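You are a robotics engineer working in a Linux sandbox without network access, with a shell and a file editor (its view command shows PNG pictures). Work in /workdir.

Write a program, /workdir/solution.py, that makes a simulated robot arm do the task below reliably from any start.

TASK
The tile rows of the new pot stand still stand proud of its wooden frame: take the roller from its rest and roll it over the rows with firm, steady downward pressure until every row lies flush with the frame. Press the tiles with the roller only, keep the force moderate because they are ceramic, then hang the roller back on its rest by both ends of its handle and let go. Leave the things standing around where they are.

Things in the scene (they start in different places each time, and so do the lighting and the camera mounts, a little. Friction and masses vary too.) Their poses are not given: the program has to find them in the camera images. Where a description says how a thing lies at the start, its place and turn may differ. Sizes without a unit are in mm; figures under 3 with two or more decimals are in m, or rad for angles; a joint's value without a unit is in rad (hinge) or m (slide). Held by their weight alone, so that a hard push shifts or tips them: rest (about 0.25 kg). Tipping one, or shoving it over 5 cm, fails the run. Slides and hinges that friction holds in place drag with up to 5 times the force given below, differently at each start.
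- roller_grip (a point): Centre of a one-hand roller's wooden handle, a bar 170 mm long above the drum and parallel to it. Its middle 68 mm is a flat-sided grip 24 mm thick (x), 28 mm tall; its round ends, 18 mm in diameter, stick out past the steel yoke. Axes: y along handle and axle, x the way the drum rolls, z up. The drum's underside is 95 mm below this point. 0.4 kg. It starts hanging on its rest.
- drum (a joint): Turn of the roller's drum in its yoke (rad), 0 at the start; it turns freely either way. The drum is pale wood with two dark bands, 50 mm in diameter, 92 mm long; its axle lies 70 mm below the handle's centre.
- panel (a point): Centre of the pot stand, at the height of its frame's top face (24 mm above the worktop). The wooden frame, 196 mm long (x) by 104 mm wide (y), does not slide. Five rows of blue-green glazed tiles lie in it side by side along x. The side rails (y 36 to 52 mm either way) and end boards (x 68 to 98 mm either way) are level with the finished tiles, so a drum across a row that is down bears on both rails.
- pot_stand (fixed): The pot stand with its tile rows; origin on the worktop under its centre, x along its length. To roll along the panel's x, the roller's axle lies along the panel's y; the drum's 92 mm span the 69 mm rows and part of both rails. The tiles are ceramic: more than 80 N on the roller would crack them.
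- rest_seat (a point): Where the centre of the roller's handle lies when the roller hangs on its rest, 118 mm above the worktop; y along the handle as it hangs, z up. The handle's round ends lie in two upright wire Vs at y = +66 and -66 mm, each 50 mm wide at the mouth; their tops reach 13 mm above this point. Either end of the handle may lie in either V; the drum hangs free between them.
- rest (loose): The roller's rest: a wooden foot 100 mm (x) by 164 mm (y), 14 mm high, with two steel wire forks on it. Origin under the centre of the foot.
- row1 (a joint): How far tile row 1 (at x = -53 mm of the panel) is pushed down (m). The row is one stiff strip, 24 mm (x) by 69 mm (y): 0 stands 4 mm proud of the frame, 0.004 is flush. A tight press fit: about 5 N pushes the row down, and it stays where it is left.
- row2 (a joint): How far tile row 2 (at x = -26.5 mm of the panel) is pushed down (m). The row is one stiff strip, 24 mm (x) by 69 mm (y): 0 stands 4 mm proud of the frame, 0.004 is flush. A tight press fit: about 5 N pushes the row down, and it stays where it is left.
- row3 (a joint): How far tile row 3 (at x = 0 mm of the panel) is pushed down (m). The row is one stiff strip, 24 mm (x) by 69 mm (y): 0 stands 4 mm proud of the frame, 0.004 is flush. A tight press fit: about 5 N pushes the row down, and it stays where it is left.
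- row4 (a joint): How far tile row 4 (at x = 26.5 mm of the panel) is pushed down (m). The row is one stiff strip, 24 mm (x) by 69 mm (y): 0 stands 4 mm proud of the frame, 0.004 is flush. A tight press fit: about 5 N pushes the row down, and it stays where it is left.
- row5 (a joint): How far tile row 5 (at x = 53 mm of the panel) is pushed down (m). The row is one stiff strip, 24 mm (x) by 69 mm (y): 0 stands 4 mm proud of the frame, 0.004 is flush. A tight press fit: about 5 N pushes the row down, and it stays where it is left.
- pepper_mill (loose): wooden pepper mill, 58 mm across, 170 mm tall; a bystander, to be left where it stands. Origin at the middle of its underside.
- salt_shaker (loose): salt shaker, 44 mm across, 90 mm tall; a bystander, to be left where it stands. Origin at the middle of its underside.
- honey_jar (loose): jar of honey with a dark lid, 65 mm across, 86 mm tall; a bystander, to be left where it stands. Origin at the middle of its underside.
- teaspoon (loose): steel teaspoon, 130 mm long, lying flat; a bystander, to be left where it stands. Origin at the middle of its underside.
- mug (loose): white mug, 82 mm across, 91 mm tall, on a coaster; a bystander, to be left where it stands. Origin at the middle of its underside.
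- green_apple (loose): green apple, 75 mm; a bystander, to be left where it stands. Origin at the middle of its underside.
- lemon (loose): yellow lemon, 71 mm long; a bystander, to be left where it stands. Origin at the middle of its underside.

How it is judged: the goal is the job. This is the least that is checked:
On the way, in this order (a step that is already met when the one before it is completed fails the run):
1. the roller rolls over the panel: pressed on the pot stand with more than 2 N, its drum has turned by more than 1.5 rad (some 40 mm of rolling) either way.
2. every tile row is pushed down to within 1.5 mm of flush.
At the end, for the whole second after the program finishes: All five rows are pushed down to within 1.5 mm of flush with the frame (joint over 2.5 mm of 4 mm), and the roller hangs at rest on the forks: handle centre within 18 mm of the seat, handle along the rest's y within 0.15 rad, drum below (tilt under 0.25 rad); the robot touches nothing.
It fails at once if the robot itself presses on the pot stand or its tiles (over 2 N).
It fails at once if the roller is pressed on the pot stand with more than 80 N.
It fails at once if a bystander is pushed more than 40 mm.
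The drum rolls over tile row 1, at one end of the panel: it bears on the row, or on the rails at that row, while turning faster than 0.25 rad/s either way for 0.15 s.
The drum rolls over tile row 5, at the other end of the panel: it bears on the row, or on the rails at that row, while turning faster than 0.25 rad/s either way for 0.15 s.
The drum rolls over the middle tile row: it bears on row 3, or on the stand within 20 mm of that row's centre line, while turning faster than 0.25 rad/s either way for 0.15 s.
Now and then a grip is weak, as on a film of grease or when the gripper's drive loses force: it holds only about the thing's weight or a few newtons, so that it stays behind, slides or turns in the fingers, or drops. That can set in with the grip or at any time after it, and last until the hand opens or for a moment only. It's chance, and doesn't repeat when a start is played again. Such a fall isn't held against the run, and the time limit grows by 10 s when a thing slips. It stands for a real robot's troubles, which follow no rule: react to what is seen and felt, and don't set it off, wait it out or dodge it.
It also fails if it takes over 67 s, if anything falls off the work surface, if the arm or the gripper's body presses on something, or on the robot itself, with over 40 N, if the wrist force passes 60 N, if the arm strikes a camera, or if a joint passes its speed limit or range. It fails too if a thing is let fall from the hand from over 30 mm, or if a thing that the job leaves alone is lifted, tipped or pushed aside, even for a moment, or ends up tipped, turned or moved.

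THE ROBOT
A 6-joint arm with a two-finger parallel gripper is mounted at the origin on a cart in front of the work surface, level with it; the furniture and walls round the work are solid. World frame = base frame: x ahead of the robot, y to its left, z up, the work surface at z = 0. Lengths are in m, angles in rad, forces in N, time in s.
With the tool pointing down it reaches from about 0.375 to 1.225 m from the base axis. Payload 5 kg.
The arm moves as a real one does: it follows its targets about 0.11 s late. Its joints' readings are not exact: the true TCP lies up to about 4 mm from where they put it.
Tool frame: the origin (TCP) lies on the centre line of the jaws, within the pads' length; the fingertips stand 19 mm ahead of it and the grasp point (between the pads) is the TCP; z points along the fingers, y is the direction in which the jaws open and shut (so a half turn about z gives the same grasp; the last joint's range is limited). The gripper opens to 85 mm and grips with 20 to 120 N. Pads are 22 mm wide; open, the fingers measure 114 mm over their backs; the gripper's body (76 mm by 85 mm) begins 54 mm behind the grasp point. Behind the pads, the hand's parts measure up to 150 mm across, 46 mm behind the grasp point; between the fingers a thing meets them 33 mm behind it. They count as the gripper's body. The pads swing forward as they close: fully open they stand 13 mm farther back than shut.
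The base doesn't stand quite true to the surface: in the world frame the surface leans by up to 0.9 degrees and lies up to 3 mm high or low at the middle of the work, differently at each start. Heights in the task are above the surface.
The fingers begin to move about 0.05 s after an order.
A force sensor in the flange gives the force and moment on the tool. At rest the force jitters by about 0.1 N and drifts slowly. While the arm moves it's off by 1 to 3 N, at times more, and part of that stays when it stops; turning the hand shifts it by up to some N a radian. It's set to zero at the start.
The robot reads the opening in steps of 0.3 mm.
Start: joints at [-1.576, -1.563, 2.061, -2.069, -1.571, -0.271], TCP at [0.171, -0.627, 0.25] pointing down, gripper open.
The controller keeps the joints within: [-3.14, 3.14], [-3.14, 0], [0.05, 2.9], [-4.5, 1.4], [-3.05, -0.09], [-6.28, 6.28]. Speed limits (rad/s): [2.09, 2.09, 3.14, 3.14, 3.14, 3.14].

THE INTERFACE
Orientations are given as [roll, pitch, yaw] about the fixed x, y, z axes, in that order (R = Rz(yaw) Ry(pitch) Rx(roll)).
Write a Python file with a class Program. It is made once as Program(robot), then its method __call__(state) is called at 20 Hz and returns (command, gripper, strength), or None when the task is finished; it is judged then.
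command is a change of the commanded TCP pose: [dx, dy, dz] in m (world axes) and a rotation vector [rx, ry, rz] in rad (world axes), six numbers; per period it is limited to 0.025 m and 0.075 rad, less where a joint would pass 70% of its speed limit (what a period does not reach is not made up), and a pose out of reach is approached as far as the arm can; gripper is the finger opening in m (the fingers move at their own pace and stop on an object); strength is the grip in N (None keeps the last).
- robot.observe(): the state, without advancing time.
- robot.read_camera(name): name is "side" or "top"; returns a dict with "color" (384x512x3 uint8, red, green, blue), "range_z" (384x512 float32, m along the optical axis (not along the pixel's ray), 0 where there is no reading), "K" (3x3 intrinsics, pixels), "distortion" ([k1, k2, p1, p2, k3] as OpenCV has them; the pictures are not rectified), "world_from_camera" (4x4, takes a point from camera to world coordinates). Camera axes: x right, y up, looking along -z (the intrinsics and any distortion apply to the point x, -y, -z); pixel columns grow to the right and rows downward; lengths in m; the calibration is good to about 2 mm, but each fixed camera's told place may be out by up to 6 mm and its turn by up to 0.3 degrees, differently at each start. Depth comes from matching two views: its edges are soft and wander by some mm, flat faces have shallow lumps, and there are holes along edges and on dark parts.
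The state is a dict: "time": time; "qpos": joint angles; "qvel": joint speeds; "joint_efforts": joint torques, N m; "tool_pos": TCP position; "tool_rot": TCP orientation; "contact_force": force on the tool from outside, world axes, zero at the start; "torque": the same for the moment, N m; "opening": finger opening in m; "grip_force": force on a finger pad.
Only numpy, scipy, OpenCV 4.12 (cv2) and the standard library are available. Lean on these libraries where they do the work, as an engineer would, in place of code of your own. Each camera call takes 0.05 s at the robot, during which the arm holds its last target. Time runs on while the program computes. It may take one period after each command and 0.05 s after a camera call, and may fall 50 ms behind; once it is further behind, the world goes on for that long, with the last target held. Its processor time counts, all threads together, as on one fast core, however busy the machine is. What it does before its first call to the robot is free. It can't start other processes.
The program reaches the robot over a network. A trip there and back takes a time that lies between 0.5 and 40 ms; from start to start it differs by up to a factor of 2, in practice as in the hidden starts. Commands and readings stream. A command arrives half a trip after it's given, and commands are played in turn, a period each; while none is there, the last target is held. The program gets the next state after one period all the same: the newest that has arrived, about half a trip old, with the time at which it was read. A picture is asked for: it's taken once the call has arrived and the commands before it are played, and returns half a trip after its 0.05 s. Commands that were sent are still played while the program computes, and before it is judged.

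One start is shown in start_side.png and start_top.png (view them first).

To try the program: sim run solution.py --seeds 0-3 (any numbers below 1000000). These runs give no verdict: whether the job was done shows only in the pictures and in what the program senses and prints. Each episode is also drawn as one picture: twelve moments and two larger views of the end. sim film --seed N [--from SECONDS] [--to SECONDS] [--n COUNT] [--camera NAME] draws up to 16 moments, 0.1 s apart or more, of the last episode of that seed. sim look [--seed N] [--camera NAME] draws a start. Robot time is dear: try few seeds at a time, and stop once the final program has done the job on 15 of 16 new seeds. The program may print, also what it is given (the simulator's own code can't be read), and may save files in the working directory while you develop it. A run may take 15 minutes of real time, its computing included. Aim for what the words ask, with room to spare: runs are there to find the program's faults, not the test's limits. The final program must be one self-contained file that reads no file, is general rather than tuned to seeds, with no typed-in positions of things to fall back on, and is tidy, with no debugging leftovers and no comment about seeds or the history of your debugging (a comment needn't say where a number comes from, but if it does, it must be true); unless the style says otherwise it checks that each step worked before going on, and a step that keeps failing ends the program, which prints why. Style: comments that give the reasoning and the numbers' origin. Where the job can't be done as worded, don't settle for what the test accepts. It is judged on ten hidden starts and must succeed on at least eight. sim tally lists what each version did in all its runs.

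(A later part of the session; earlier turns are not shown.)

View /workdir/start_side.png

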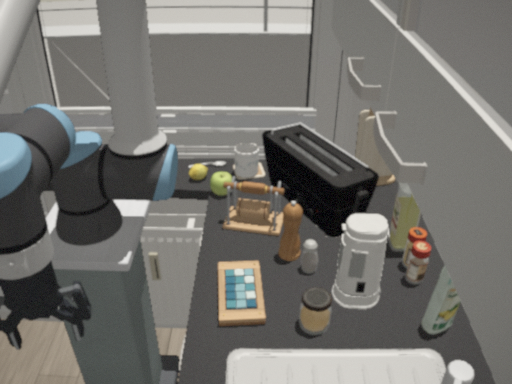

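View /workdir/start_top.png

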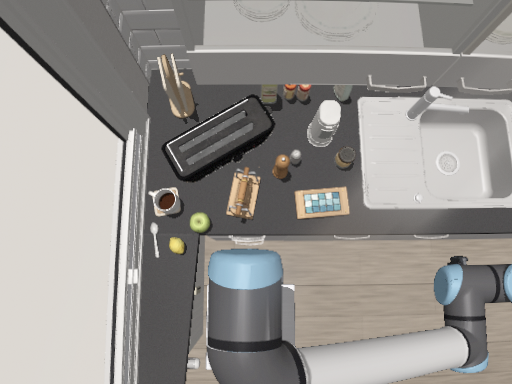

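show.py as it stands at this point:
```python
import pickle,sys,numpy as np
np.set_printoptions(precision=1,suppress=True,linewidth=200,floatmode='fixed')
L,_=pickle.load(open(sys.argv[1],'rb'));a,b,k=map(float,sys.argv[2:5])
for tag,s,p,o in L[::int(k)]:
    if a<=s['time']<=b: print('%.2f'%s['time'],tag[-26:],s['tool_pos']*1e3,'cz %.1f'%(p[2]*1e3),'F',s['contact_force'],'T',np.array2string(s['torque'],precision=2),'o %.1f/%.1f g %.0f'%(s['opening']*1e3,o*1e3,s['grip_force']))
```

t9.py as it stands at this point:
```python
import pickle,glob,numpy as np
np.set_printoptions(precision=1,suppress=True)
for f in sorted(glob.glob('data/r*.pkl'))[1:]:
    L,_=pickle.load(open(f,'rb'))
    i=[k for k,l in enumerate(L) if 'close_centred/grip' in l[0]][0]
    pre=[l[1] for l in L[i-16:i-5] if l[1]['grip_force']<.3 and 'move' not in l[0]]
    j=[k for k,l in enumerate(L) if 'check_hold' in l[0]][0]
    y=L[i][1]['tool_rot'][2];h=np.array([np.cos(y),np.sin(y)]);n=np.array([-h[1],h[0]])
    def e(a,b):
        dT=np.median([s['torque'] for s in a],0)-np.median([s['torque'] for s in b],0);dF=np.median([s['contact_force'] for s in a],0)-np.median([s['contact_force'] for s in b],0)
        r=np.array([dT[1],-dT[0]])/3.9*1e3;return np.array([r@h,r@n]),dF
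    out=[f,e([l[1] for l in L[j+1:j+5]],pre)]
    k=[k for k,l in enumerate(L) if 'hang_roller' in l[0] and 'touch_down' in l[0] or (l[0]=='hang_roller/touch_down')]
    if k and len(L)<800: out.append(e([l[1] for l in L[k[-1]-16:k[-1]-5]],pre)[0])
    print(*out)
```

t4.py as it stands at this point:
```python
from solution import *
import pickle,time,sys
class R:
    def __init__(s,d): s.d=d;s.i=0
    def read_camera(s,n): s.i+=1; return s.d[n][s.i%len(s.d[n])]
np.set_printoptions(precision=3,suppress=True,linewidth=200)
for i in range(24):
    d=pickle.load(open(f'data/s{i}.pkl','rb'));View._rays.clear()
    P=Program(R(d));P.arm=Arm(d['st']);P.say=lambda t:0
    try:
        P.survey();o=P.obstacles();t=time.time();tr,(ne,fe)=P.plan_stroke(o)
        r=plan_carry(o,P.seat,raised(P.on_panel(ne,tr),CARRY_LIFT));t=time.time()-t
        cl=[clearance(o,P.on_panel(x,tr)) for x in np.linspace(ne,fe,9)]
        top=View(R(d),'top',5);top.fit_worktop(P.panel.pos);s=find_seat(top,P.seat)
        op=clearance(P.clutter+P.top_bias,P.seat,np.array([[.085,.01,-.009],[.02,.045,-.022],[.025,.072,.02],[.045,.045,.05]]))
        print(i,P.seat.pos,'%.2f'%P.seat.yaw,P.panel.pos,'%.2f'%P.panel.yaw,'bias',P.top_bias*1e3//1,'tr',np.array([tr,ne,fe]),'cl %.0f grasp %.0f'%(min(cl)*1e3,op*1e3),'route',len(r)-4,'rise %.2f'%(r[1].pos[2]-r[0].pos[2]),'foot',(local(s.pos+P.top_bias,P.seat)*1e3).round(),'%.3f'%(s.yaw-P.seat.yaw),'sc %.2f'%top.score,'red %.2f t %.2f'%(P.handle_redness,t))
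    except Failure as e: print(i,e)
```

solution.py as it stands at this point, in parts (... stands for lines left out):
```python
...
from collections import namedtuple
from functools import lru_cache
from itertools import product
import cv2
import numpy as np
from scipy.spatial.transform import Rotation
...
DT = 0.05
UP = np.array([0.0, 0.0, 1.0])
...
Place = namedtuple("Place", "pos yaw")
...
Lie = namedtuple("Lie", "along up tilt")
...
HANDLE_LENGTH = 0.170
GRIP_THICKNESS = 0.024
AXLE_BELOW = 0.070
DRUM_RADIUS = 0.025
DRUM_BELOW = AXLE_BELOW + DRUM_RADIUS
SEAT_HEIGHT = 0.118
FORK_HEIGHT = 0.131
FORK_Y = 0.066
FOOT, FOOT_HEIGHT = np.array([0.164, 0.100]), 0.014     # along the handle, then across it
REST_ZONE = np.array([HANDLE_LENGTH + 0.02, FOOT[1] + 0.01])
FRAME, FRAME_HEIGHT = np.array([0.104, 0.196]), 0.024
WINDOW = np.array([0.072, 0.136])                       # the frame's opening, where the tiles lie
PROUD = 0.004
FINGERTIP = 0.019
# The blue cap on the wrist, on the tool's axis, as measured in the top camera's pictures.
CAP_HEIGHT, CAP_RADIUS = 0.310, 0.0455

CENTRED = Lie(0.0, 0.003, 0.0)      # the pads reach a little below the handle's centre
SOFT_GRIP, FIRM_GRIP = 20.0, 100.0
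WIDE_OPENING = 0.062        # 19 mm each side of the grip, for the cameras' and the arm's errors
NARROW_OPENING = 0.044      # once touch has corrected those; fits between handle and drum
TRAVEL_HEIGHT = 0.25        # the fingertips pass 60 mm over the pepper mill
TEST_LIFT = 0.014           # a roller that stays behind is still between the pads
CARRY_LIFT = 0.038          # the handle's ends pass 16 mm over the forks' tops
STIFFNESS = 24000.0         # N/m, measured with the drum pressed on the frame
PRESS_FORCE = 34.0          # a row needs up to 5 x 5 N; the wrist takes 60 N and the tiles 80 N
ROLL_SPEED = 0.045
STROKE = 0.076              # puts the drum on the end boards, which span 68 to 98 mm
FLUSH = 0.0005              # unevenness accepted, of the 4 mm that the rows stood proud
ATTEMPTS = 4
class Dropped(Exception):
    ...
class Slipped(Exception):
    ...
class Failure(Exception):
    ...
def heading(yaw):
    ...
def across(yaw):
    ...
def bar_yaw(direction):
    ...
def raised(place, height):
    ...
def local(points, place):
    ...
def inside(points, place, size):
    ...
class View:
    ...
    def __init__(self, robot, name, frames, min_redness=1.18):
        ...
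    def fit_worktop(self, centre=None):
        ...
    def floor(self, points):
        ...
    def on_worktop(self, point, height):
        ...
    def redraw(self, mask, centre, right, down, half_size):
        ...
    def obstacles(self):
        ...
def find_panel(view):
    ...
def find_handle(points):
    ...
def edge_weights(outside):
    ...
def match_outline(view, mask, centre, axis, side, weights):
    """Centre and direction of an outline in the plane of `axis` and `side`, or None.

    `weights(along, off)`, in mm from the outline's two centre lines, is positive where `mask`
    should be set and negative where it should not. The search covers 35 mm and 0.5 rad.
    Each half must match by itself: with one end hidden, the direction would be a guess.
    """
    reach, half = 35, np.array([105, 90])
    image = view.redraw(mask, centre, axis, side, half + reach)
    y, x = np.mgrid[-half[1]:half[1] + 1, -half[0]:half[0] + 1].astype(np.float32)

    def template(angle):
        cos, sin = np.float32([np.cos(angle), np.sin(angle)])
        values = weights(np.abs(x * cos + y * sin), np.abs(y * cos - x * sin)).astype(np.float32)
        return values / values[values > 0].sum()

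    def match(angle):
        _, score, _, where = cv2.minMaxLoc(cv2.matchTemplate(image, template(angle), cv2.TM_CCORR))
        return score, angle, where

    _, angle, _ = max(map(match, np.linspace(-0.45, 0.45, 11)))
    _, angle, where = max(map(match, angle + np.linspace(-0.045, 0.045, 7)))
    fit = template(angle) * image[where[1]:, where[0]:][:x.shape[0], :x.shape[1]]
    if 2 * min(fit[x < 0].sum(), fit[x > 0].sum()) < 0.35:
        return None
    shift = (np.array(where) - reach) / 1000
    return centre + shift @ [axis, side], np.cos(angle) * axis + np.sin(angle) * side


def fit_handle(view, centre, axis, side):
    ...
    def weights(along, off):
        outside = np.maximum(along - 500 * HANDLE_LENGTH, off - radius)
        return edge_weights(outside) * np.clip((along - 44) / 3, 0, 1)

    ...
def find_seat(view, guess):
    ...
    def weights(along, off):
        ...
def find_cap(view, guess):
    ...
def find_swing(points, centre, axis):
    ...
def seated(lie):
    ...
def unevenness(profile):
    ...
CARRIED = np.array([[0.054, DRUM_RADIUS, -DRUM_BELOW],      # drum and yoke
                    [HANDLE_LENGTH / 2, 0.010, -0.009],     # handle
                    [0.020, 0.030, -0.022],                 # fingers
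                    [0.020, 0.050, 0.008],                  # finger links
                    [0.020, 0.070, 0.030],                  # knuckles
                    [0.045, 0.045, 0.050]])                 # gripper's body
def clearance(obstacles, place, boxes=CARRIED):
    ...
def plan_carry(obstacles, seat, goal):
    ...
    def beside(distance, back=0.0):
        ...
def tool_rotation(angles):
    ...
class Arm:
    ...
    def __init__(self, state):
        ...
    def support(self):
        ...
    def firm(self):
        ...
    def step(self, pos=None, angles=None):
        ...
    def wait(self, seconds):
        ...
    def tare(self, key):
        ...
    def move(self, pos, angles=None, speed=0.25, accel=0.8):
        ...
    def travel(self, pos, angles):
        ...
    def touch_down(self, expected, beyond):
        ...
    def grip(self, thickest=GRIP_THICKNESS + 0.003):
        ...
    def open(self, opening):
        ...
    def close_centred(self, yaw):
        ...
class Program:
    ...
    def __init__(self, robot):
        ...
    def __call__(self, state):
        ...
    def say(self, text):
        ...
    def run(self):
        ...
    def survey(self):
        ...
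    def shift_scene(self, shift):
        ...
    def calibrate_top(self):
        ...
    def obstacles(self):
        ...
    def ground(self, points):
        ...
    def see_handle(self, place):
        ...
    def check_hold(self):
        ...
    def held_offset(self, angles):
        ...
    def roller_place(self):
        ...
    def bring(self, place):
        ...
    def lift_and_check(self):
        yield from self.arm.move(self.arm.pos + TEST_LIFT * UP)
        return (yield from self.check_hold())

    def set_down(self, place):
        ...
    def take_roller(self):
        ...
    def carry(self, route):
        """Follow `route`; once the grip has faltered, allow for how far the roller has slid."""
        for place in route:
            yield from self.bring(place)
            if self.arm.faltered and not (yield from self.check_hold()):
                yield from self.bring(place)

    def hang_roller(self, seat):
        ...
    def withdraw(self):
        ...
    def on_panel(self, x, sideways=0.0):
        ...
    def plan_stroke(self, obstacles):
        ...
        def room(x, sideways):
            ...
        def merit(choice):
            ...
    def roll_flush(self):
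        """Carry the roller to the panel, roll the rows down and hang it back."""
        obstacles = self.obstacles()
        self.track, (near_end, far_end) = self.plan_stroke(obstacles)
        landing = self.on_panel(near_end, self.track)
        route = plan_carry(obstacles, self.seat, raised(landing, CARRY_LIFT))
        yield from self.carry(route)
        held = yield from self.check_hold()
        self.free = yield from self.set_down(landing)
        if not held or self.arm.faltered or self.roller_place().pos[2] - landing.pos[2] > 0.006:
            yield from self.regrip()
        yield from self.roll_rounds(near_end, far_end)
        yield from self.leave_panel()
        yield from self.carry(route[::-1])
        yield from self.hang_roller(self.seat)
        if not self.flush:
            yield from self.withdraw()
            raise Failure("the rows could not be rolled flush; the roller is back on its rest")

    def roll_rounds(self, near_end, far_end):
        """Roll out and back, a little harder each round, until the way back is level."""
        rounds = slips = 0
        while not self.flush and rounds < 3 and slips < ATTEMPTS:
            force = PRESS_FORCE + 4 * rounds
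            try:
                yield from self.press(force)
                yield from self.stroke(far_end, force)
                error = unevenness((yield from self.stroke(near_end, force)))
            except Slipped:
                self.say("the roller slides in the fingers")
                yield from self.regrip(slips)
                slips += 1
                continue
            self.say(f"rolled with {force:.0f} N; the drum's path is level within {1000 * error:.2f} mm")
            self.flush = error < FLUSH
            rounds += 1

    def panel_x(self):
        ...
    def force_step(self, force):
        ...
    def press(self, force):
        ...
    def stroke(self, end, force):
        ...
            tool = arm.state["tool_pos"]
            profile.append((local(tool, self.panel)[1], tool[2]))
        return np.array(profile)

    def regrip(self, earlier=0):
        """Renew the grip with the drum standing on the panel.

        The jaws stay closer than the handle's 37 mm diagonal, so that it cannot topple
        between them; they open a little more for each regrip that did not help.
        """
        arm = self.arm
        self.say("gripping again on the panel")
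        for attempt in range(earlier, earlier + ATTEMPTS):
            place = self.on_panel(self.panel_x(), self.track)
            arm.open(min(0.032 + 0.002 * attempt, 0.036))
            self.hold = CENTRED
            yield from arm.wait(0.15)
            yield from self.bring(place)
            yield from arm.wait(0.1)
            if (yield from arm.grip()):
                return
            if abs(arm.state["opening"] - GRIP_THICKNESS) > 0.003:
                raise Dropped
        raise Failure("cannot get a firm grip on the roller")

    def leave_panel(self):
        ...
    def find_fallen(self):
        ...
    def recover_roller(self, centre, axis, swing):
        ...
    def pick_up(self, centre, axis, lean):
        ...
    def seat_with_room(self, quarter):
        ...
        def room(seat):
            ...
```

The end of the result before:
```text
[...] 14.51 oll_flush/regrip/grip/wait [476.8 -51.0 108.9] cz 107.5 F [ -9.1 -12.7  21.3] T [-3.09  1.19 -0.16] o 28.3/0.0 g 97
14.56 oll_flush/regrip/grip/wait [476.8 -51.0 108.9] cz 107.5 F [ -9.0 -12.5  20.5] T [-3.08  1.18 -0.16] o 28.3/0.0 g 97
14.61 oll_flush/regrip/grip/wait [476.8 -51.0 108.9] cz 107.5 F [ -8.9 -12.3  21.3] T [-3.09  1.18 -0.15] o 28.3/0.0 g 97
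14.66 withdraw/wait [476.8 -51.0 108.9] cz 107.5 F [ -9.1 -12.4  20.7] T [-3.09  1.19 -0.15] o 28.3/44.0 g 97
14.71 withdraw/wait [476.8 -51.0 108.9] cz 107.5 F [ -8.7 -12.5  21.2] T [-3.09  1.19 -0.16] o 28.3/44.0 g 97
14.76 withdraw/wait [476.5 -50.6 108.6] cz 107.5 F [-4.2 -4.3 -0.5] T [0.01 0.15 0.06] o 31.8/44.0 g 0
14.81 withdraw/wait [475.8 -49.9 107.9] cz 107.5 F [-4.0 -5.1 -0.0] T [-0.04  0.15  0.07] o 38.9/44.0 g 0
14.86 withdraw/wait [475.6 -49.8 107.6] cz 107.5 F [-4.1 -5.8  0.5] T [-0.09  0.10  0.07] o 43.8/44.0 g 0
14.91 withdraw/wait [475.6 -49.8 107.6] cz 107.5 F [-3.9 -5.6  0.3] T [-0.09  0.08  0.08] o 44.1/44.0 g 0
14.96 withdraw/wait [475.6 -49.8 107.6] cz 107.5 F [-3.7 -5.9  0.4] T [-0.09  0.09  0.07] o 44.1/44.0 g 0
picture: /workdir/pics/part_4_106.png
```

```bash
cd /workdir; cp solution.py old.py; python3 - <<'E'
s=open('solution.py').read()
def rep(a,b):
    global s
    assert s.count(a)==1,a
    s=s.replace(a,b)
rep('''    image = view.redraw(mask, centre, axis, side, half + reach)
''','''    image = view.redraw(mask, centre, axis, side, half + reach)
    # Bridge the gaps where the wires of the yoke and the forks cross.
    image = cv2.morphologyEx(image, cv2.MORPH_CLOSE, np.ones((1, 15), np.uint8))
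''')
rep("np.clip((along - 44) / 3, 0, 1)","np.clip((along - 52) / 3, 0, 1)")
a=s.index('        The jaws stay closer');b=s.index("            if (yield from arm.grip()):\n                return\n            if abs(")
s=s[:a]+'''        Let go, the roller topples within half a second as the drum rolls away. So the jaws open
        only briefly (longer for each regrip that did not help), and cage the handle with 2 mm
        of play while the hand goes back to its proper place on it.
        """
        arm = self.arm
        self.say("gripping again on the panel")
        for attempt in range(earlier, earlier + ATTEMPTS):
            place = self.on_panel(self.panel_x(), self.track)
            arm.open(GRIP_THICKNESS + 0.008)
            yield from arm.wait(min(0.15 + 0.1 * attempt, 0.35))
            arm.opening, self.hold = GRIP_THICKNESS + 0.002, CENTRED
            yield from arm.wait(0.05)
            yield from self.bring(place)
            yield from arm.wait(0.1)
'''+s[b:]
rep('''        held = yield from self.check_hold()
''','''        yield from self.check_hold()
''')
rep('''        if not held or self.arm.faltered or self.roller_place().pos[2] - landing.pos[2] > 0.006:
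            yield from self.regrip()
''','''        # Meeting the panel early shows a slide even when the camera could not.
        early = self.roller_place().pos[2] - landing.pos[2]
        if early > 0.005:
            self.hold = self.hold._replace(up=self.hold.up - early)
        # Down to 10 mm the pads still cover nearly all of the grip's height.
        if self.arm.faltered or self.hold.up < -0.010 or abs(self.hold.tilt) > 0.08:
            yield from self.regrip()
''')
open('solution.py','w').write(s)
E
cat > t11.py <<'E'
import solution,old,pickle,sys,numpy as np
np.set_printoptions(precision=0,suppress=True,linewidth=200)
class R:
    def __init__(s,d): s.d=d;s.i=0
    def read_camera(s,n): s.i+=1; return s.d[s.i%len(s.d)]
for fn in ('19530763','19536054','16479982','16475774','18094695','17520977','18122210'):
  L,S=pickle.load(open(f'data/r{fn}.pkl','rb'))
  for M in (old,solution):
    M.View._rays.clear();o=[]
    for t in sorted({s[0] for s in S if s[1]=='side'}):
        l=[l for l in L if l[1]['time']==t][0];st=l[1];y=st['tool_rot'][2];p=st['tool_pos']
        if t==0: st=[l[1] for l in L if 'close_centred/grip' in l[0]][3];y=st['tool_rot'][2];p=st['tool_pos']
        elif st['grip_force']<20: continue
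        f=M.fit_handle(M.View(R([c for tt,n,c in S if tt==t and n=='side']),'side',2),p,M.heading(y),M.UP)
        o.append('%3.0f/%-3.0f/%5.2f'%((f[0]-p)@M.heading(y)*1e3,(f[0]-p)[2]*1e3,f[1][2]) if f else '     None    ')
    print(fn,M.__name__[:3],*o)
E
OMP_NUM_THREADS=1 python3 t11.py;  sed -i "s/'sc %.2f'%top.score,//" t4.py; OMP_NUM_THREADS=1 python3 t4.py | cut -c1-200
```

```text
19530763 old  -7/-1 /-0.00  -2/-2 /-0.00      None          None       1/-21/-0.00 -10/-20/-0.00
19530763 sol  -5/0  /-0.00  -1/-2 /-0.01      None          None       1/-21/-0.00   0/-20/-0.01
19536054 old  -2/5  / 0.01  -1/3  /-0.01  -3/-2 / 0.04  -1/-14/-0.00  -2/-14/-0.00  -2/4  /-0.00  -2/4  / 0.01  -9/4  /-0.00  -1/4  / 0.01  -2/5  /-0.00
19536054 sol  -3/5  / 0.01  -3/3  /-0.01  -2/-2 / 0.04  -3/-14/-0.01  -4/-14/-0.00  -3/4  /-0.00  -2/4  / 0.01  -6/4  /-0.00  -3/4  / 0.01  -3/5  /-0.00
16479982 old   3/-1 /-0.03   3/-2 /-0.01   3/-2 /-0.00  -1/-3 /-0.01   3/0  /-0.03   5/-3 /-0.00   0/-2 /-0.01
16479982 sol   3/-1 /-0.03   3/-2 /-0.01   3/-1 /-0.01   7/-3 /-0.01   4/0  /-0.03   5/-3 /-0.00   1/-2 /-0.01
16475774 old   0/5  /-0.01  -1/4  /-0.00  -1/4  /-0.00   0/2  /-0.00  -2/3  /-0.00   2/3  / 0.01  -2/3  /-0.00
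16475774 sol  -2/5  /-0.01  -2/4  /-0.00  -3/4  /-0.00  -2/2  /-0.00  -2/3  /-0.01   0/3  / 0.01  -3/3  /-0.00
18094695 old   3/-1 /-0.01   3/-1 /-0.01   4/-2 /-0.01  -2/-2 /-0.00   3/-1 /-0.01
18094695 sol   4/-1 /-0.01   3/-1 /-0.01   4/-2 /-0.01   8/-3 /-0.00   4/-1 /-0.01
17520977 old   2/11 /-0.00  -2/11 /-0.00  -1/11 /-0.00   7/-8 /-0.07  -1/-8 / 0.01   3/10 /-0.00   4/9  /-0.00   5/10 /-0.00   6/10 /-0.00   7/11 /-0.00
17520977 sol  -1/12 /-0.01  -2/11 /-0.00   0/10 /-0.00   5/-8 /-0.07   2/-8 / 0.01   3/10 /-0.00   2/9  /-0.00   2/9  /-0.01   5/10 /-0.00   4/11 /-0.00
18122210 old   0/4  /-0.00   0/4  /-0.00   0/3  / 0.01  -3/2  /-0.00  -1/3  /-0.00   2/4  /-0.00   2/5  /-0.00
18122210 sol  -1/4  /-0.00  -1/4  /-0.00  -1/3  /-0.00  -2/2  /-0.00  -1/3  /-0.00   1/4  /-0.00   1/5  /-0.00
0 [0.458 0.021 0.12 ] 0.16 [ 0.472 -0.166  0.025] -0.17 bias [-3. -1. -1.] tr [ 0.     0.076 -0.076] cl 28 grasp 53 route -1 rise 0.00 foot [-0.  2.  0.] 0.000 red 1.30 t 0.18
1 [ 0.553 -0.206  0.115] -0.06 [0.431 0.044 0.023] 0.28 bias [ 2. -1.  1.] tr [ 0.    -0.076  0.076] cl 15 grasp 47 route 0 rise 0.08 foot [-3.  1. -0.] -0.030 red 1.34 t 0.22
2 [ 0.492 -0.07   0.12 ] -0.30 [ 0.462 -0.274  0.023] -0.21 bias [-2.  0. -2.] tr [ 0.     0.076 -0.076] cl 26 grasp 79 route -1 rise 0.00 foot [-2.  2.  0.] 0.000 red 1.28 t 0.14
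3 [ 0.495 -0.33   0.113] -0.24 [ 0.517 -0.088  0.019] 0.20 bias [ 0. -1. -4.] tr [ 0.    -0.076  0.076] cl 16 grasp 51 route -2 rise 0.00 foot [-3.  2.  0.] 0.000 red 1.29 t 0.12
4 [ 0.472 -0.085  0.12 ] -0.24 [ 0.465 -0.3    0.026] 0.00 bias [ 2. -1.  2.] tr [ 0.     0.076 -0.076] cl 40 grasp 78 route -1 rise 0.00 foot [ 2.  1. -0.] 0.000 red 1.28 t 0.15
5 [ 0.448 -0.181  0.116] -0.32 [0.466 0.003 0.024] -0.35 bias [-2.  0.  3.] tr [ 0.    -0.076  0.076] cl 10 grasp 82 route -1 rise 0.00 foot [-2.  2.  0.] 0.000 red 1.28 t 0.13
6 [ 0.47  -0.038  0.124] -0.11 [ 0.524 -0.265  0.029] -0.26 bias [ 2. -1. -4.] tr [ 0.     0.076 -0.076] cl 39 grasp 66 route -1 rise 0.00 foot [-5.  0. -0.] 0.000 red 1.24 t 0.15
7 [ 0.477 -0.159  0.115] 0.21 [0.461 0.036 0.023] -0.08 bias [-3. -1.  1.] tr [ 0.    -0.076  0.076] cl 11 grasp 68 route -2 rise 0.00 foot [-1.  2. -0.] 0.030 red 1.31 t 0.20
8 [ 0.486 -0.075  0.117] -0.11 [ 0.501 -0.259  0.023] -0.10 bias [ 0. -1.  1.] tr [ 0.     0.076 -0.076] cl 20 grasp 86 route -1 rise 0.00 foot [-5.  2. -0.] 0.000 red 1.29 t 0.21
9 [ 0.467 -0.243  0.119] 0.29 [ 0.524 -0.036  0.024] 0.28 bias [-5. -2. -3.] tr [ 0.    -0.076  0.076] cl 10 grasp 60 route -1 rise 0.00 foot [-2.  2.  0.] 0.000 red 1.30 t 0.22
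10 [0.452 0.007 0.118] 0.25 [ 0.488 -0.291  0.021] -0.22 bias [-1. -1.  6.] tr [ 0.     0.076 -0.076] cl 27 grasp 66 route -2 rise -0.00 foot [-0.  2.  0.] -0.015 red 1.28 t 0.26
11 [ 0.438 -0.019  0.117] -0.25 [ 0.454 -0.215  0.024] -0.31 bias [ 4. -2.  2.] tr [ 0.     0.076 -0.076] cl 19 grasp 101 route -1 rise 0.00 foot [-1.  0. -0.] -0.015 red 1.29 t 0.24
12 [ 0.452 -0.222  0.12 ] -0.27 [ 0.479 -0.027  0.025] 0.03 bias [-2.  0. -2.] tr [ 0.    -0.076  0.076] cl 27 grasp 76 route -2 rise 0.00 foot [-1.  0. -0.] 0.000 red 1.31 t 0.28
13 [ 0.453 -0.22   0.12 ] -0.36 [ 0.477 -0.006  0.027] -0.14 bias [-3.  0.  1.] tr [ 0.    -0.076  0.076] cl 15 grasp 88 route -1 rise 0.00 foot [-3. -1. -0.] 0.000 red 1.28 t 0.27
14 [ 0.452 -0.202  0.118] 0.16 [ 0.44  -0.012  0.023] 0.30 bias [-1. -1. -4.] tr [ 0.    -0.076  0.076] cl 21 grasp 80 route -1 rise 0.00 foot [0. 1. 0.] 0.000 red 1.30 t 0.26
15 [ 0.447 -0.106  0.112] -0.10 [ 0.503 -0.288  0.016] -0.08 bias [-1.  0. -3.] tr [ 0.     0.076 -0.076] cl 10 grasp 94 route -1 rise 0.00 foot [-1.  3.  0.] 0.000 red 1.27 t 0.22
16 [ 0.517 -0.234  0.122] 0.26 [ 0.476 -0.01   0.026] -0.05 bias [ 2.  0. -1.] tr [ 0.    -0.076  0.076] cl 18 grasp 66 route -1 rise 0.00 foot [-4.  1.  0.] 0.000 red 1.29 t 0.22
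17 [0.44  0.003 0.12 ] 0.07 [ 0.533 -0.296  0.023] -0.40 bias [ 0.  0. -3.] tr [ 0.     0.076 -0.076] cl 23 grasp 73 route 1 rise 0.04 foot [-3.  3.  0.] 0.000 red 1.29 t 0.29
18 [ 0.436 -0.222  0.115] 0.03 [0.475 0.045 0.023] -0.03 bias [-2. -1.  7.] tr [-0.009 -0.076  0.058] cl 11 grasp 73 route -1 rise 0.00 foot [-1.  3. -0.] 0.000 red 1.27 t 0.24
19 [ 0.482 -0.2    0.112] 0.03 [0.46  0.005 0.019] -0.31 bias [-2. -1.  3.] tr [ 0.    -0.076  0.076] cl 24 grasp 59 route -1 rise 0.00 foot [ 2.  3. -0.] 0.000 red 1.30 t 0.30
20 [ 0.517 -0.224  0.119] 0.35 [ 0.426 -0.05   0.022] -0.17 bias [ 0.  0. -2.] tr [ 0.    -0.076  0.076] cl 15 grasp 76 route -1 rise 0.00 foot [-1.  5. -0.] -0.015 red 1.32 t 0.23
21 [ 0.439 -0.019  0.122] -0.28 [ 0.497 -0.241  0.028] -0.38 bias [-5.  1. -6.] tr [ 0.     0.076 -0.076] cl 28 grasp 103 route -1 rise 0.00 foot [-4.  0.  0.] 0.000 red 1.27 t 0.20
22 [ 0.486 -0.241  0.121] 0.23 [0.432 0.03  0.026] 0.28 bias [0. 0. 1.] tr [ 0.    -0.076  0.076] cl 31 grasp 45 route -1 rise 0.00 foot [-2.  2. -0.] 0.000 red 1.30 t 0.23
23 [ 0.455 -0.093  0.123] -0.20 [ 0.444 -0.287  0.031] 0.02 bias [-4.  0.  1.] tr [ 0.     0.076 -0.076] cl 43 grasp 105 route -1 rise 0.00 foot [-1.  1.  0.] 0.000 red 1.29 t 0.19
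```

```bash
cd /workdir; cat solution.py wrap.py inject2.py > devA.py; (cat solution.py wrap.py; cat <<'E'

_W = Program
class Program(_W):
    n = 0
    def __call__(s, st):
        out = super().__call__(st)
        if out is None: return out
        if 'carry' in s.L[-1][0]:
            s.n += 1
            if s.n in (26, 32): return out[0], 0.0255, 20
        return out
E
) > devB.py
(sim run devA.py --seeds 18 > A.txt &  sim run devB.py --seeds 106 > B.txt; wait); cat A.txt B.txt; for x in A B; do f=$(grep -o 'data/r.*pkl' $x.txt); python3 show.py $f 0 70 1 | grep -A2 regrip | cut -c1-140 | head -32; done
```

```text
seed 18: ran (30.94 s, 0.57 s of it while the program computed)
  peaks (forces smoothed over 0.04 s; joint_speed as a share of its limit): {'wrist_N': 34.56, 'joint_speed': 0.28}
  printed:
      0.0 s: roller at [ 0.436 -0.222  0.115], panel at [0.475 0.045 0.023]
     15.5 s: the roller slides in the fingers
     15.5 s: gripping again on the panel
    END 15.5167
     22.3 s: rolled with 34 N; the drum's path is level within 0.06 mm
     29.4 s: done: the rows are flush and the roller hangs on its rest
    data/r19908191.pkl
seed 18 drawn, picture: /workdir/pics/film_54_18.png
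1 run
seed 106: ran (65.44 s, 1.19 s of it while the program computed)
  peaks (forces smoothed over 0.04 s; joint_speed as a share of its limit): {'wrist_N': 34.55, 'joint_speed': 0.34}
  printed:
      0.0 s: roller at [ 0.438 -0.193  0.108], panel at [0.448 0.015 0.016]
     10.7 s: the roller has moved in the fingers by [-0.003 -0.032  0.015]
     14.6 s: gripping again on the panel
     15.7 s: the roller has left the fingers
     17.0 s: the roller is not seen on its rest; looking from above
     20.9 s: its handle is at [ 0.476 -0.035  0.029], the drum swung out by -1.38 rad
     56.6 s: rolled with 34 N; the drum's path is level within 0.07 mm
     63.9 s: done: the rows are flush and the roller hangs on its rest
    data/r20034228.pkl
seed 106 drawn, picture: /workdir/pics/film_53_106.png
1 run
15.52 sh/roll_rounds/regrip/wait [466.6  12.0 114.2] cz 113.2 F [ 1.7 -4.3  0.9] T [-0.02 -0.08  0.08] o 24.2/32.0 g 0
15.57 sh/roll_rounds/regrip/wait [466.0  14.5 113.6] cz 113.2 F [ 1.5 -4.3 -0.2] T [0.07 0.04 0.09] o 24.5/32.0 g 0
15.62 sh/roll_rounds/regrip/wait [465.8  16.3 113.3] cz 113.2 F [ 0.7 -4.5 -0.7] T [0.08 0.03 0.08] o 28.0/32.0 g 0
15.67 sh/roll_rounds/regrip/wait [465.8  17.3 113.2] cz 113.2 F [ 1.1 -4.6 -0.3] T [0.04 0.03 0.07] o 31.8/26.0 g 0
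15.72 l_rounds/regrip/bring/move [465.8  17.7 113.2] cz 113.8 F [ 0.9 -5.2  0.1] T [0.01 0.03 0.08] o 32.1/26.0 g 0
15.77 l_rounds/regrip/bring/move [465.8  17.8 113.2] cz 114.5 F [ 0.8 -4.5  0.3] T [ 0.08 -0.00  0.08] o 28.6/26.0 g 0
15.82 sh/roll_rounds/regrip/wait [465.8  17.9 113.3] cz 114.5 F [ 0.9 -4.8  0.1] T [-0.00  0.04  0.07] o 26.1/26.0 g 0
15.87 sh/roll_rounds/regrip/wait [465.7  17.9 113.7] cz 114.5 F [ 0.4 -4.9  0.2] T [0.00 0.02 0.08] o 26.1/26.0 g 0
15.92 ll_rounds/regrip/grip/wait [465.8  17.9 114.1] cz 114.5 F [ 0.7 -4.8  0.4] T [-0.01  0.01  0.08] o 26.1/0.0 g 0
15.97 ll_rounds/regrip/grip/wait [465.8  17.9 114.3] cz 114.5 F [ 0.4 -4.6  0.1] T [-0.01  0.02  0.07] o 26.1/0.0 g 0
16.02 ll_rounds/regrip/grip/wait [465.9  17.8 114.5] cz 114.5 F [-2.3 -1.2 14.4] T [1.59 0.89 0.17] o 23.4/0.0 g 71
16.07 ll_rounds/regrip/grip/wait [466.0  17.8 114.7] cz 114.5 F [-0.0 -4.8  4.5] T [-0.06  0.32  0.06] o 23.1/0.0 g 96
16.12 ll_rounds/regrip/grip/wait [466.0  17.8 114.7] cz 114.5 F [ 0.1 -4.7  4.0] T [-0.08  0.23  0.06] o 23.1/0.0 g 96
16.17 ll_rounds/regrip/grip/wait [466.0  17.8 114.7] cz 114.5 F [ 0.5 -4.5  4.3] T [-0.08  0.22  0.07] o 23.1/0.0 g 96
16.22 ll_rounds/regrip/grip/wait [466.0  17.8 114.7] cz 114.5 F [ 0.4 -4.8  4.3] T [-0.08  0.22  0.07] o 23.1/0.0 g 96
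16.27 ll_flush/roll_rounds/press [466.0  17.8 114.7] cz 114.2 F [ 0.4 -4.6  4.4] T [-0.08  0.21  0.06] o 23.1/0.0 g 96
16.32 ll_flush/roll_rounds/press [466.0  17.8 114.7] cz 114.0 F [ 0.4 -4.6  4.0] T [-0.07  0.22  0.07] o 23.1/0.0 g 96
14.63 roll_flush/regrip/wait [478.8 -48.8 136.9] cz 137.2 F [-4.7 -8.2  1.6] T [-1.00  0.13  0.04] o 21.5/32.0 g 102
14.68 roll_flush/regrip/wait [478.8 -48.8 136.8] cz 137.2 F [-4.8 -7.5  1.0] T [-0.98  0.13  0.04] o 21.5/32.0 g 102
14.73 roll_flush/regrip/wait [478.7 -48.7 136.9] cz 137.2 F [-4.4 -5.3  0.1] T [-0.06  0.12  0.06] o 25.0/32.0 g 0
14.78 roll_flush/regrip/wait [478.8 -48.7 137.0] cz 137.2 F [-3.9 -5.4  0.7] T [-0.08  0.05  0.07] o 31.3/26.0 g 0
14.83 ll_flush/regrip/bring/move [478.8 -48.7 137.1] cz 136.3 F [-4.3 -5.6  0.5] T [-0.08  0.06  0.07] o 32.1/26.0 g 0
14.88 ll_flush/regrip/bring/move [478.8 -48.6 137.1] cz 133.7 F [-4.1 -5.1  0.9] T [-0.01  0.10  0.07] o 28.6/26.0 g 0
14.93 ll_flush/regrip/bring/move [478.8 -48.7 136.9] cz 129.8 F [-4.2 -6.0  0.4] T [-0.42  0.01  0.05] o 26.1/26.0 g 3
14.98 ll_flush/regrip/bring/move [478.9 -48.9 136.2] cz 124.9 F [-6.9 -4.9 12.1] T [-0.20  0.76  0.03] o 26.1/26.0 g 7
15.03 ll_flush/regrip/bring/move [479.2 -49.3 134.6] cz 119.8 F [-8.9 -5.8 25.7] T [-0.98  1.25  0.02] o 26.1/26.0 g 19
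15.08 ll_flush/regrip/bring/move [479.6 -50.0 132.1] cz 115.0 F [ -7.1 -12.2  32.5] T [-3.33  0.57 -0.07] o 26.1/26.0 g 32
15.13 ll_flush/regrip/bring/move [479.4 -50.4 128.2] cz 111.0 F [ -1.7 -13.5  13.7] T [-3.51 -1.01 -0.00] o 26.1/26.0 g 37
15.18 ll_flush/regrip/bring/move [478.7 -50.5 123.3] cz 108.4 F [ -0.1 -13.9   6.6] T [-3.64 -1.49  0.07] o 26.1/26.0 g 38
15.23 ll_flush/regrip/bring/move [477.9 -50.5 118.4] cz 107.6 F [  0.2 -14.0   2.5] T [-3.55 -1.39  0.08] o 26.1/26.0 g 37
15.28 roll_flush/regrip/wait [477.2 -50.5 114.2] cz 107.6 F [ -0.2 -14.6   1.8] T [-3.57 -1.37  0.06] o 26.1/26.0 g 35
15.33 roll_flush/regrip/wait [476.5 -50.4 111.1] cz 107.6 F [ -1.0 -11.4  -1.0] T [-2.23 -0.80  0.08] o 26.1/26.0 g 23
15.38 oll_flush/regrip/grip/wait [475.8 -49.9 109.0] cz 107.6 F [-3.8 -5.3 -0.7] T [-0.07  0.13  0.05] o 26.1/0.0 g 0
15.43 oll_flush/regrip/grip/wait [475.5 -49.7 108.0] cz 107.6 F [-4.4 -4.9 -0.1] T [-0.08  0.13  0.06] o 26.1/0.0 g 0
15.48 oll_flush/regrip/grip/wait [475.4 -49.7 107.7] cz 107.6 F [-4.6 -5.0  0.1] T [-0.08  0.10  0.06] o 22.6/0.0 g 0
15.53 oll_flush/regrip/grip/wait [475.5 -49.7 107.6] cz 107.6 F [-4.4 -5.1  0.6] T [-0.08  0.09  0.06] o 15.2/0.0 g 0
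15.58 oll_flush/regrip/grip/wait [475.5 -49.7 107.6] cz 107.6 F [-4.2 -5.4  0.1] T [-0.09  0.09  0.06] o 7.6/0.0 g 0
15.63 oll_flush/regrip/grip/wait [475.5 -49.7 107.6] cz 107.6 F [-4.3 -5.3  0.6] T [-0.09  0.08  0.06] o 0.8/0.0 g 0
15.68 oll_flush/regrip/grip/wait [475.5 -49.7 107.5] cz 107.6 F [-4.3 -5.4  0.5] T [-0.09  0.09  0.06] o 0.0/0.0 g 0
15.73 withdraw/wait [475.5 -49.7 107.5] cz 107.6 F [-4.5 -5.1  0.6] T [-0.09  0.09  0.06] o 0.0/44.0 g 0
15.78 withdraw/wait [475.5 -49.7 107.6] cz 107.6 F [-4.2 -5.4  0.2] T [-0.09  0.09  0.06] o 0.0/44.0 g 0
```

```bash
cd /workdir; python3 - <<'E'
s=open('solution.py').read()
a=s.index("        yield from self.carry(route)\n");b=s.index("    def roll_rounds")
s=s[:a]+'''        yield from self.carry(route)
        landed = yield from self.land(landing)
        if landed:
            yield from self.roll_rounds(near_end, far_end)
            yield from self.leave_panel()
        else:
            self.say("the roller hangs from the fingertips; taking it anew from the rest")
        yield from self.carry(route[::-1])
        yield from self.hang_roller(self.seat)
        if landed and not self.flush:
            yield from self.withdraw()
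            raise Failure("the rows could not be rolled flush; the roller is back on its rest")

    def land(self, place):
        """Stand the drum on the panel, well gripped; False if the roller has slid too far for that."""
        yield from self.check_hold()
        if self.hold.up < LOWEST_HOLD:
            return False
        self.free = yield from self.set_down(place)
        # Meeting the panel early shows a slide even when the camera could not.
        early = self.roller_place().pos[2] - place.pos[2]
        if early > 0.005:
            self.hold = self.hold._replace(up=self.hold.up - early)
        if self.hold.up < LOWEST_HOLD:
            return False
        if self.arm.faltered or abs(self.hold.tilt) > 0.08:
            yield from self.regrip()
        return True

'''+s[b:]
a="SOFT_GRIP, FIRM_GRIP = 20.0, 100.0\n"
s=s.replace(a,"LOWEST_HOLD = -0.010                # here they still cover 23 mm of the grip's 28 mm\n"+a)
open('solution.py','w').write(s)
E
(cat solution.py wrap.py; sed -n '/^_W = Program/,$p' devB.py) > devC.py; sim run devC.py --seeds 106
```

```text
seed 106: ran (48.63 s, 1.32 s of it while the program computed)
  peaks (forces smoothed over 0.04 s; joint_speed as a share of its limit): {'wrist_N': 35.53, 'joint_speed': 0.29}
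  printed:
      0.0 s: roller at [ 0.438 -0.193  0.108], panel at [0.448 0.015 0.016]
     10.6 s: the roller has moved in the fingers by [-0.002 -0.032  0.015]
     11.4 s: the roller hangs from the fingertips; taking it anew from the rest
     35.9 s: rolled with 34 N; the drum's path is level within 0.08 mm
     36.4 s: the roller has moved in the fingers by [ 0.001 -0.005 -0.015]
     38.5 s: gripping again on the panel
     42.1 s: the roller has moved in the fingers by [ 0.001 -0.006  0.045]
     47.0 s: done: the rows are flush and the roller hangs on its rest
    data/r20327358.pkl
seed 106 drawn, picture: /workdir/pics/film_55_106.png
1 run
```

```bash
cd /workdir; python3 show.py data/r20327358.pkl 35.7 46 4 | cut -c1-140; python3 show.py data/r20327358.pkl 21 26.2 5 | cut -c1-140
```

```text
35.78 l_flush/roll_rounds/stroke [477.5 -49.5 107.5] cz 105.3 F [ 0.9 -3.5 29.0] T [ 0.35 -1.44 -0.06] o 22.8/0.0 g 102
35.98 _panel/lift_and_check/move [477.9 -50.8 107.5] cz 108.7 F [ 0.2 -3.0 30.0] T [ 0.35 -1.38 -0.06] o 22.8/0.0 g 102
36.18 _panel/lift_and_check/move [475.3 -49.6 111.0] cz 119.2 F [-4.0 -5.2 -3.9] T [-0.03  0.13  0.05] o 22.8/0.0 g 98
36.38 _panel/set_down/bring/move [475.4 -49.6 118.6] cz 119.2 F [-4.3 -5.2 -3.5] T [-0.06  0.06  0.06] o 22.8/0.0 g 98
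36.78 _down/touch_down/tare/wait [474.9 -49.7 119.0] cz 119.2 F [-4.0 -5.4 -3.5] T [-0.08  0.08  0.06] o 22.8/0.0 g 98
36.98 l/set_down/touch_down/tare [474.3 -49.9 119.0] cz 119.2 F [-4.0 -5.2 -3.6] T [-0.09  0.12  0.05] o 22.8/0.0 g 98
37.18 _panel/set_down/touch_down [474.3 -49.9 118.8] cz 117.4 F [-4.0 -5.0 -3.2] T [-0.08  0.10  0.06] o 22.8/0.0 g 98
37.38 _panel/set_down/touch_down [474.3 -49.9 117.0] cz 115.8 F [-4.0 -4.7 -3.4] T [-0.09  0.12  0.05] o 22.8/0.0 g 98
37.58 _panel/set_down/touch_down [474.3 -49.9 115.3] cz 114.2 F [-3.9 -5.1 -2.5] T [-0.08  0.13  0.06] o 22.8/0.0 g 98
37.78 _panel/set_down/touch_down [474.3 -49.9 113.7] cz 112.6 F [-4.1 -5.4 -3.1] T [-0.08  0.12  0.07] o 22.8/0.0 g 98
37.98 _panel/set_down/touch_down [474.3 -49.9 112.1] cz 111.0 F [-4.4 -5.1 -2.9] T [-0.09  0.12  0.06] o 22.8/0.0 g 98
38.18 _panel/set_down/touch_down [474.3 -49.9 110.5] cz 109.4 F [-4.3 -5.7 -2.5] T [-0.09  0.14  0.06] o 22.8/0.0 g 98
38.38 _panel/set_down/touch_down [474.3 -49.9 108.9] cz 107.8 F [-4.3 -5.4 -3.2] T [-0.09  0.13  0.06] o 22.8/0.0 g 98
38.58 sh/leave_panel/regrip/wait [474.7 -50.1 108.0] cz 108.2 F [-4.8 -5.1  3.8] T [-0.19  0.41  0.05] o 22.8/32.0 g 99
38.78 ve_panel/regrip/bring/move [474.5 -50.0 108.2] cz 107.9 F [-4.6 -5.2  0.5] T [-0.10  0.14  0.05] o 28.6/26.0 g 0
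38.98 sh/leave_panel/regrip/wait [475.2 -49.8 107.8] cz 107.6 F [-3.6 -5.0  0.6] T [-0.09  0.09  0.06] o 26.1/26.0 g 0
39.18 ave_panel/regrip/grip/wait [475.7 -49.9 107.8] cz 107.6 F [-5.7 -5.9  4.8] T [-0.28  0.43  0.06] o 22.8/0.0 g 97
39.38 _panel/lift_and_check/move [475.7 -49.9 107.8] cz 108.5 F [-5.3 -5.9  4.9] T [-0.25  0.38  0.06] o 22.8/0.0 g 97
39.58 _panel/lift_and_check/move [475.1 -49.5 110.4] cz 120.6 F [-4.5 -5.4 -4.2] T [-0.06  0.09  0.07] o 22.8/0.0 g 98
39.78 _and_check/check_hold/wait [475.4 -49.6 120.3] cz 121.6 F [-4.0 -5.4 -2.8] T [-0.07  0.06  0.06] o 22.8/0.0 g 98
40.12 oll_flush/carry/bring/move [475.2 -49.5 122.4] cz 133.6 F [-3.7 -5.9 -4.8] T [-0.07  0.05  0.07] o 22.8/0.0 g 98
40.32 oll_flush/carry/bring/move [475.2 -49.6 135.9] cz 145.6 F [-3.3 -5.5 -3.5] T [-0.07  0.07  0.05] o 22.8/0.0 g 98
40.52 oll_flush/carry/bring/move [475.2 -50.4 144.9] cz 145.3 F [-3.9 -4.2 -2.6] T [0.04 0.04 0.06] o 22.8/0.0 g 98
40.72 oll_flush/carry/bring/move [472.3 -60.8 144.9] cz 144.5 F [-4.1 -3.2 -3.8] T [0.04 0.04 0.06] o 22.8/0.0 g 98
40.92 oll_flush/carry/bring/move [466.5 -82.6 144.1] cz 143.6 F [-5.1 -6.1 -2.7] T [-0.03  0.07  0.06] o 22.8/0.0 g 98
41.12 oll_flush/carry/bring/move [ 460.1 -106.7  143.2] cz 142.9 F [-4.6 -1.9 -3.0] T [-0.10  0.09  0.05] o 22.8/0.0 g 98
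41.32 oll_flush/carry/bring/move [ 455.8 -123.1  142.7] cz 142.8 F [-3.6 -3.3 -3.5] T [-0.15  0.10  0.05] o 22.8/0.0 g 98
41.52 oll_flush/carry/bring/move [ 454.0 -130.0  142.5] cz 142.8 F [-3.4 -0.4 -3.7] T [0.13 0.03 0.06] o 23.4/0.0 g 51
41.72 oll_flush/carry/bring/move [ 449.7 -150.1  142.5] cz 142.8 F [-3.5 -2.8 -4.5] T [0.02 0.06 0.07] o 22.8/0.0 g 98
41.92 oll_flush/carry/bring/move [ 444.2 -175.2  142.5] cz 142.8 F [-4.0 -3.0 -4.9] T [-0.17  0.09  0.06] o 22.8/0.0 g 98
42.12 oll_flush/carry/bring/move [ 442.0 -185.0  142.5] cz 143.2 F [-4.2 -2.6 -3.5] T [-0.07  0.07  0.05] o 22.8/0.0 g 98
42.46 oll_flush/carry/bring/move [ 441.6 -185.3  143.8] cz 148.4 F [-4.1 -2.5 -4.2] T [-0.02  0.04  0.06] o 22.8/0.0 g 98
42.66 ang_roller/check_hold/wait [ 441.3 -185.4  148.2] cz 148.8 F [-3.3 -2.9 -3.4] T [-0.06 -0.09  0.07] o 22.8/0.0 g 98
43.05 r/set_down/touch_down/tare [ 441.1 -185.3  148.6] cz 148.8 F [-3.6 -2.7 -3.6] T [-0.06 -0.09  0.07] o 22.8/0.0 g 98
43.25 roller/set_down/touch_down [ 441.1 -185.3  148.5] cz 146.8 F [-3.6 -2.6 -3.6] T [-0.05 -0.07  0.07] o 22.8/0.0 g 98
43.45 roller/set_down/touch_down [ 441.1 -185.3  146.0] cz 142.8 F [-3.8 -2.9 -2.8] T [-0.06 -0.07  0.07] o 22.8/0.0 g 98
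43.65 roller/set_down/touch_down [ 441.1 -185.3  142.0] cz 138.8 F [-4.6 -3.5 -2.2] T [-0.06 -0.04  0.08] o 22.8/0.0 g 98
43.85 roller/set_down/touch_down [ 441.1 -185.3  138.0] cz 134.8 F [-4.2 -3.2 -2.8] T [-0.06 -0.07  0.08] o 22.8/0.0 g 98
44.05 roller/set_down/touch_down [ 441.1 -185.3  134.0] cz 130.8 F [-3.3 -2.9 -2.4] T [-0.06 -0.07  0.07] o 22.8/0.0 g 98
44.25 roller/set_down/touch_down [ 441.1 -185.3  130.0] cz 126.8 F [-3.5 -3.1 -2.8] T [-0.05 -0.06  0.07] o 22.8/0.0 g 98
44.45 roller/set_down/touch_down [ 441.1 -185.3  126.0] cz 122.8 F [-4.0 -3.1 -3.0] T [-0.06 -0.06  0.08] o 22.8/0.0 g 98
44.65 roller/set_down/touch_down [ 441.1 -185.3  122.0] cz 118.8 F [-3.9 -2.5 -2.9] T [-0.05 -0.07  0.07] o 22.8/0.0 g 98
44.85 roller/set_down/touch_down [ 441.1 -185.3  118.0] cz 116.0 F [-3.9 -3.7 -2.5] T [-0.05 -0.07  0.07] o 22.8/0.0 g 98
45.05 roller/set_down/touch_down [ 441.0 -185.3  115.6] cz 114.4 F [-3.9 -2.7 -2.9] T [-0.05 -0.06  0.07] o 22.8/0.0 g 98
45.25 roller/set_down/touch_down [ 441.1 -185.3  114.0] cz 112.8 F [-3.4 -2.6 -2.4] T [-0.05 -0.07  0.06] o 22.8/0.0 g 98
45.45 roller/set_down/touch_down [ 441.1 -185.3  112.4] cz 111.2 F [-4.0 -2.3 -3.2] T [-0.06 -0.06  0.06] o 22.8/0.0 g 98
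45.65 withdraw/wait [ 441.2 -185.4  110.9] cz 111.2 F [-5.0 -2.1  2.3] T [ 0.03 -0.02  0.08] o 22.8/44.0 g 98
21.23 take_roller/close_centred [ 442.1 -185.7  104.8] cz 104.8 F [-4.1 -3.1  0.4] T [-0.04  0.09  0.07] o 33.2/31.0 g 0
21.48 take_roller/close_centred [ 442.1 -185.7  104.8] cz 104.8 F [-4.0 -2.7  0.6] T [-0.04  0.09  0.07] o 28.0/26.0 g 0
21.73 er/close_centred/grip/wait [ 442.1 -185.8  104.8] cz 104.8 F [-4.9 -3.8  1.5] T [-0.31  0.33  0.04] o 23.7/0.0 g 31
21.98 er/close_centred/grip/wait [ 442.2 -185.8  104.9] cz 104.8 F [-5.1 -2.8  3.1] T [-0.16  0.33  0.03] o 22.8/0.0 g 98
22.23 roller/lift_and_check/move [ 441.8 -185.4  107.7] cz 117.8 F [-4.5 -3.4 -4.1] T [-0.01  0.08  0.08] o 22.8/0.0 g 98
22.48 oll_flush/carry/bring/move [ 442.0 -185.6  118.2] cz 119.7 F [-4.2 -3.0 -4.0] T [-0.03  0.04  0.07] o 22.8/0.0 g 98
23.00 oll_flush/carry/bring/move [ 441.8 -185.4  124.9] cz 139.3 F [-3.9 -3.9 -5.3] T [-0.03  0.05  0.08] o 22.8/0.0 g 98
23.25 oll_flush/carry/bring/move [ 442.1 -185.3  141.4] cz 142.8 F [-4.4 -3.6 -2.7] T [-0.14  0.07  0.07] o 22.8/0.0 g 98
23.50 oll_flush/carry/bring/move [ 445.7 -168.6  142.5] cz 142.8 F [-4.0 -4.3 -3.1] T [-0.13  0.08  0.08] o 22.8/0.0 g 98
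23.75 oll_flush/carry/bring/move [ 452.5 -137.1  142.5] cz 142.8 F [-4.8 -2.6 -3.7] T [0.11 0.03 0.08] o 22.8/0.0 g 98
24.00 oll_flush/carry/bring/move [ 455.2 -125.0  142.6] cz 143.2 F [-3.7 -3.3 -3.4] T [-0.14  0.09  0.08] o 22.8/0.0 g 98
24.25 oll_flush/carry/bring/move [ 460.4 -105.7  143.3] cz 144.3 F [-3.9 -4.8 -2.7] T [-0.11  0.09  0.08] o 22.8/0.0 g 98
24.50 oll_flush/carry/bring/move [468.5 -75.5 144.4] cz 145.3 F [-4.0 -5.4 -3.4] T [-0.01  0.06  0.08] o 22.8/0.0 g 98
24.75 flush/land/check_hold/wait [474.3 -53.4 145.2] cz 145.6 F [-5.4 -4.4 -2.4] T [0.06 0.04 0.07] o 22.8/0.0 g 98
25.13 _down/touch_down/tare/wait [475.3 -49.6 145.3] cz 145.6 F [-4.1 -5.2 -3.3] T [-0.07  0.08  0.05] o 22.8/0.0 g 98
25.38 h/land/set_down/touch_down [475.3 -49.6 145.3] cz 143.6 F [-4.1 -5.1 -3.1] T [-0.06  0.08  0.06] o 22.8/0.0 g 98
25.63 h/land/set_down/touch_down [475.3 -49.6 141.7] cz 138.6 F [-4.2 -5.6 -2.7] T [-0.07  0.08  0.06] o 22.8/0.0 g 98
25.88 h/land/set_down/touch_down [475.3 -49.6 136.7] cz 133.6 F [-4.6 -5.1 -3.0] T [-0.07  0.08  0.06] o 22.8/0.0 g 98
26.13 h/land/set_down/touch_down [475.3 -49.6 131.7] cz 128.6 F [-4.3 -5.3 -3.3] T [-0.07  0.08  0.06] o 22.8/0.0 g 98
```

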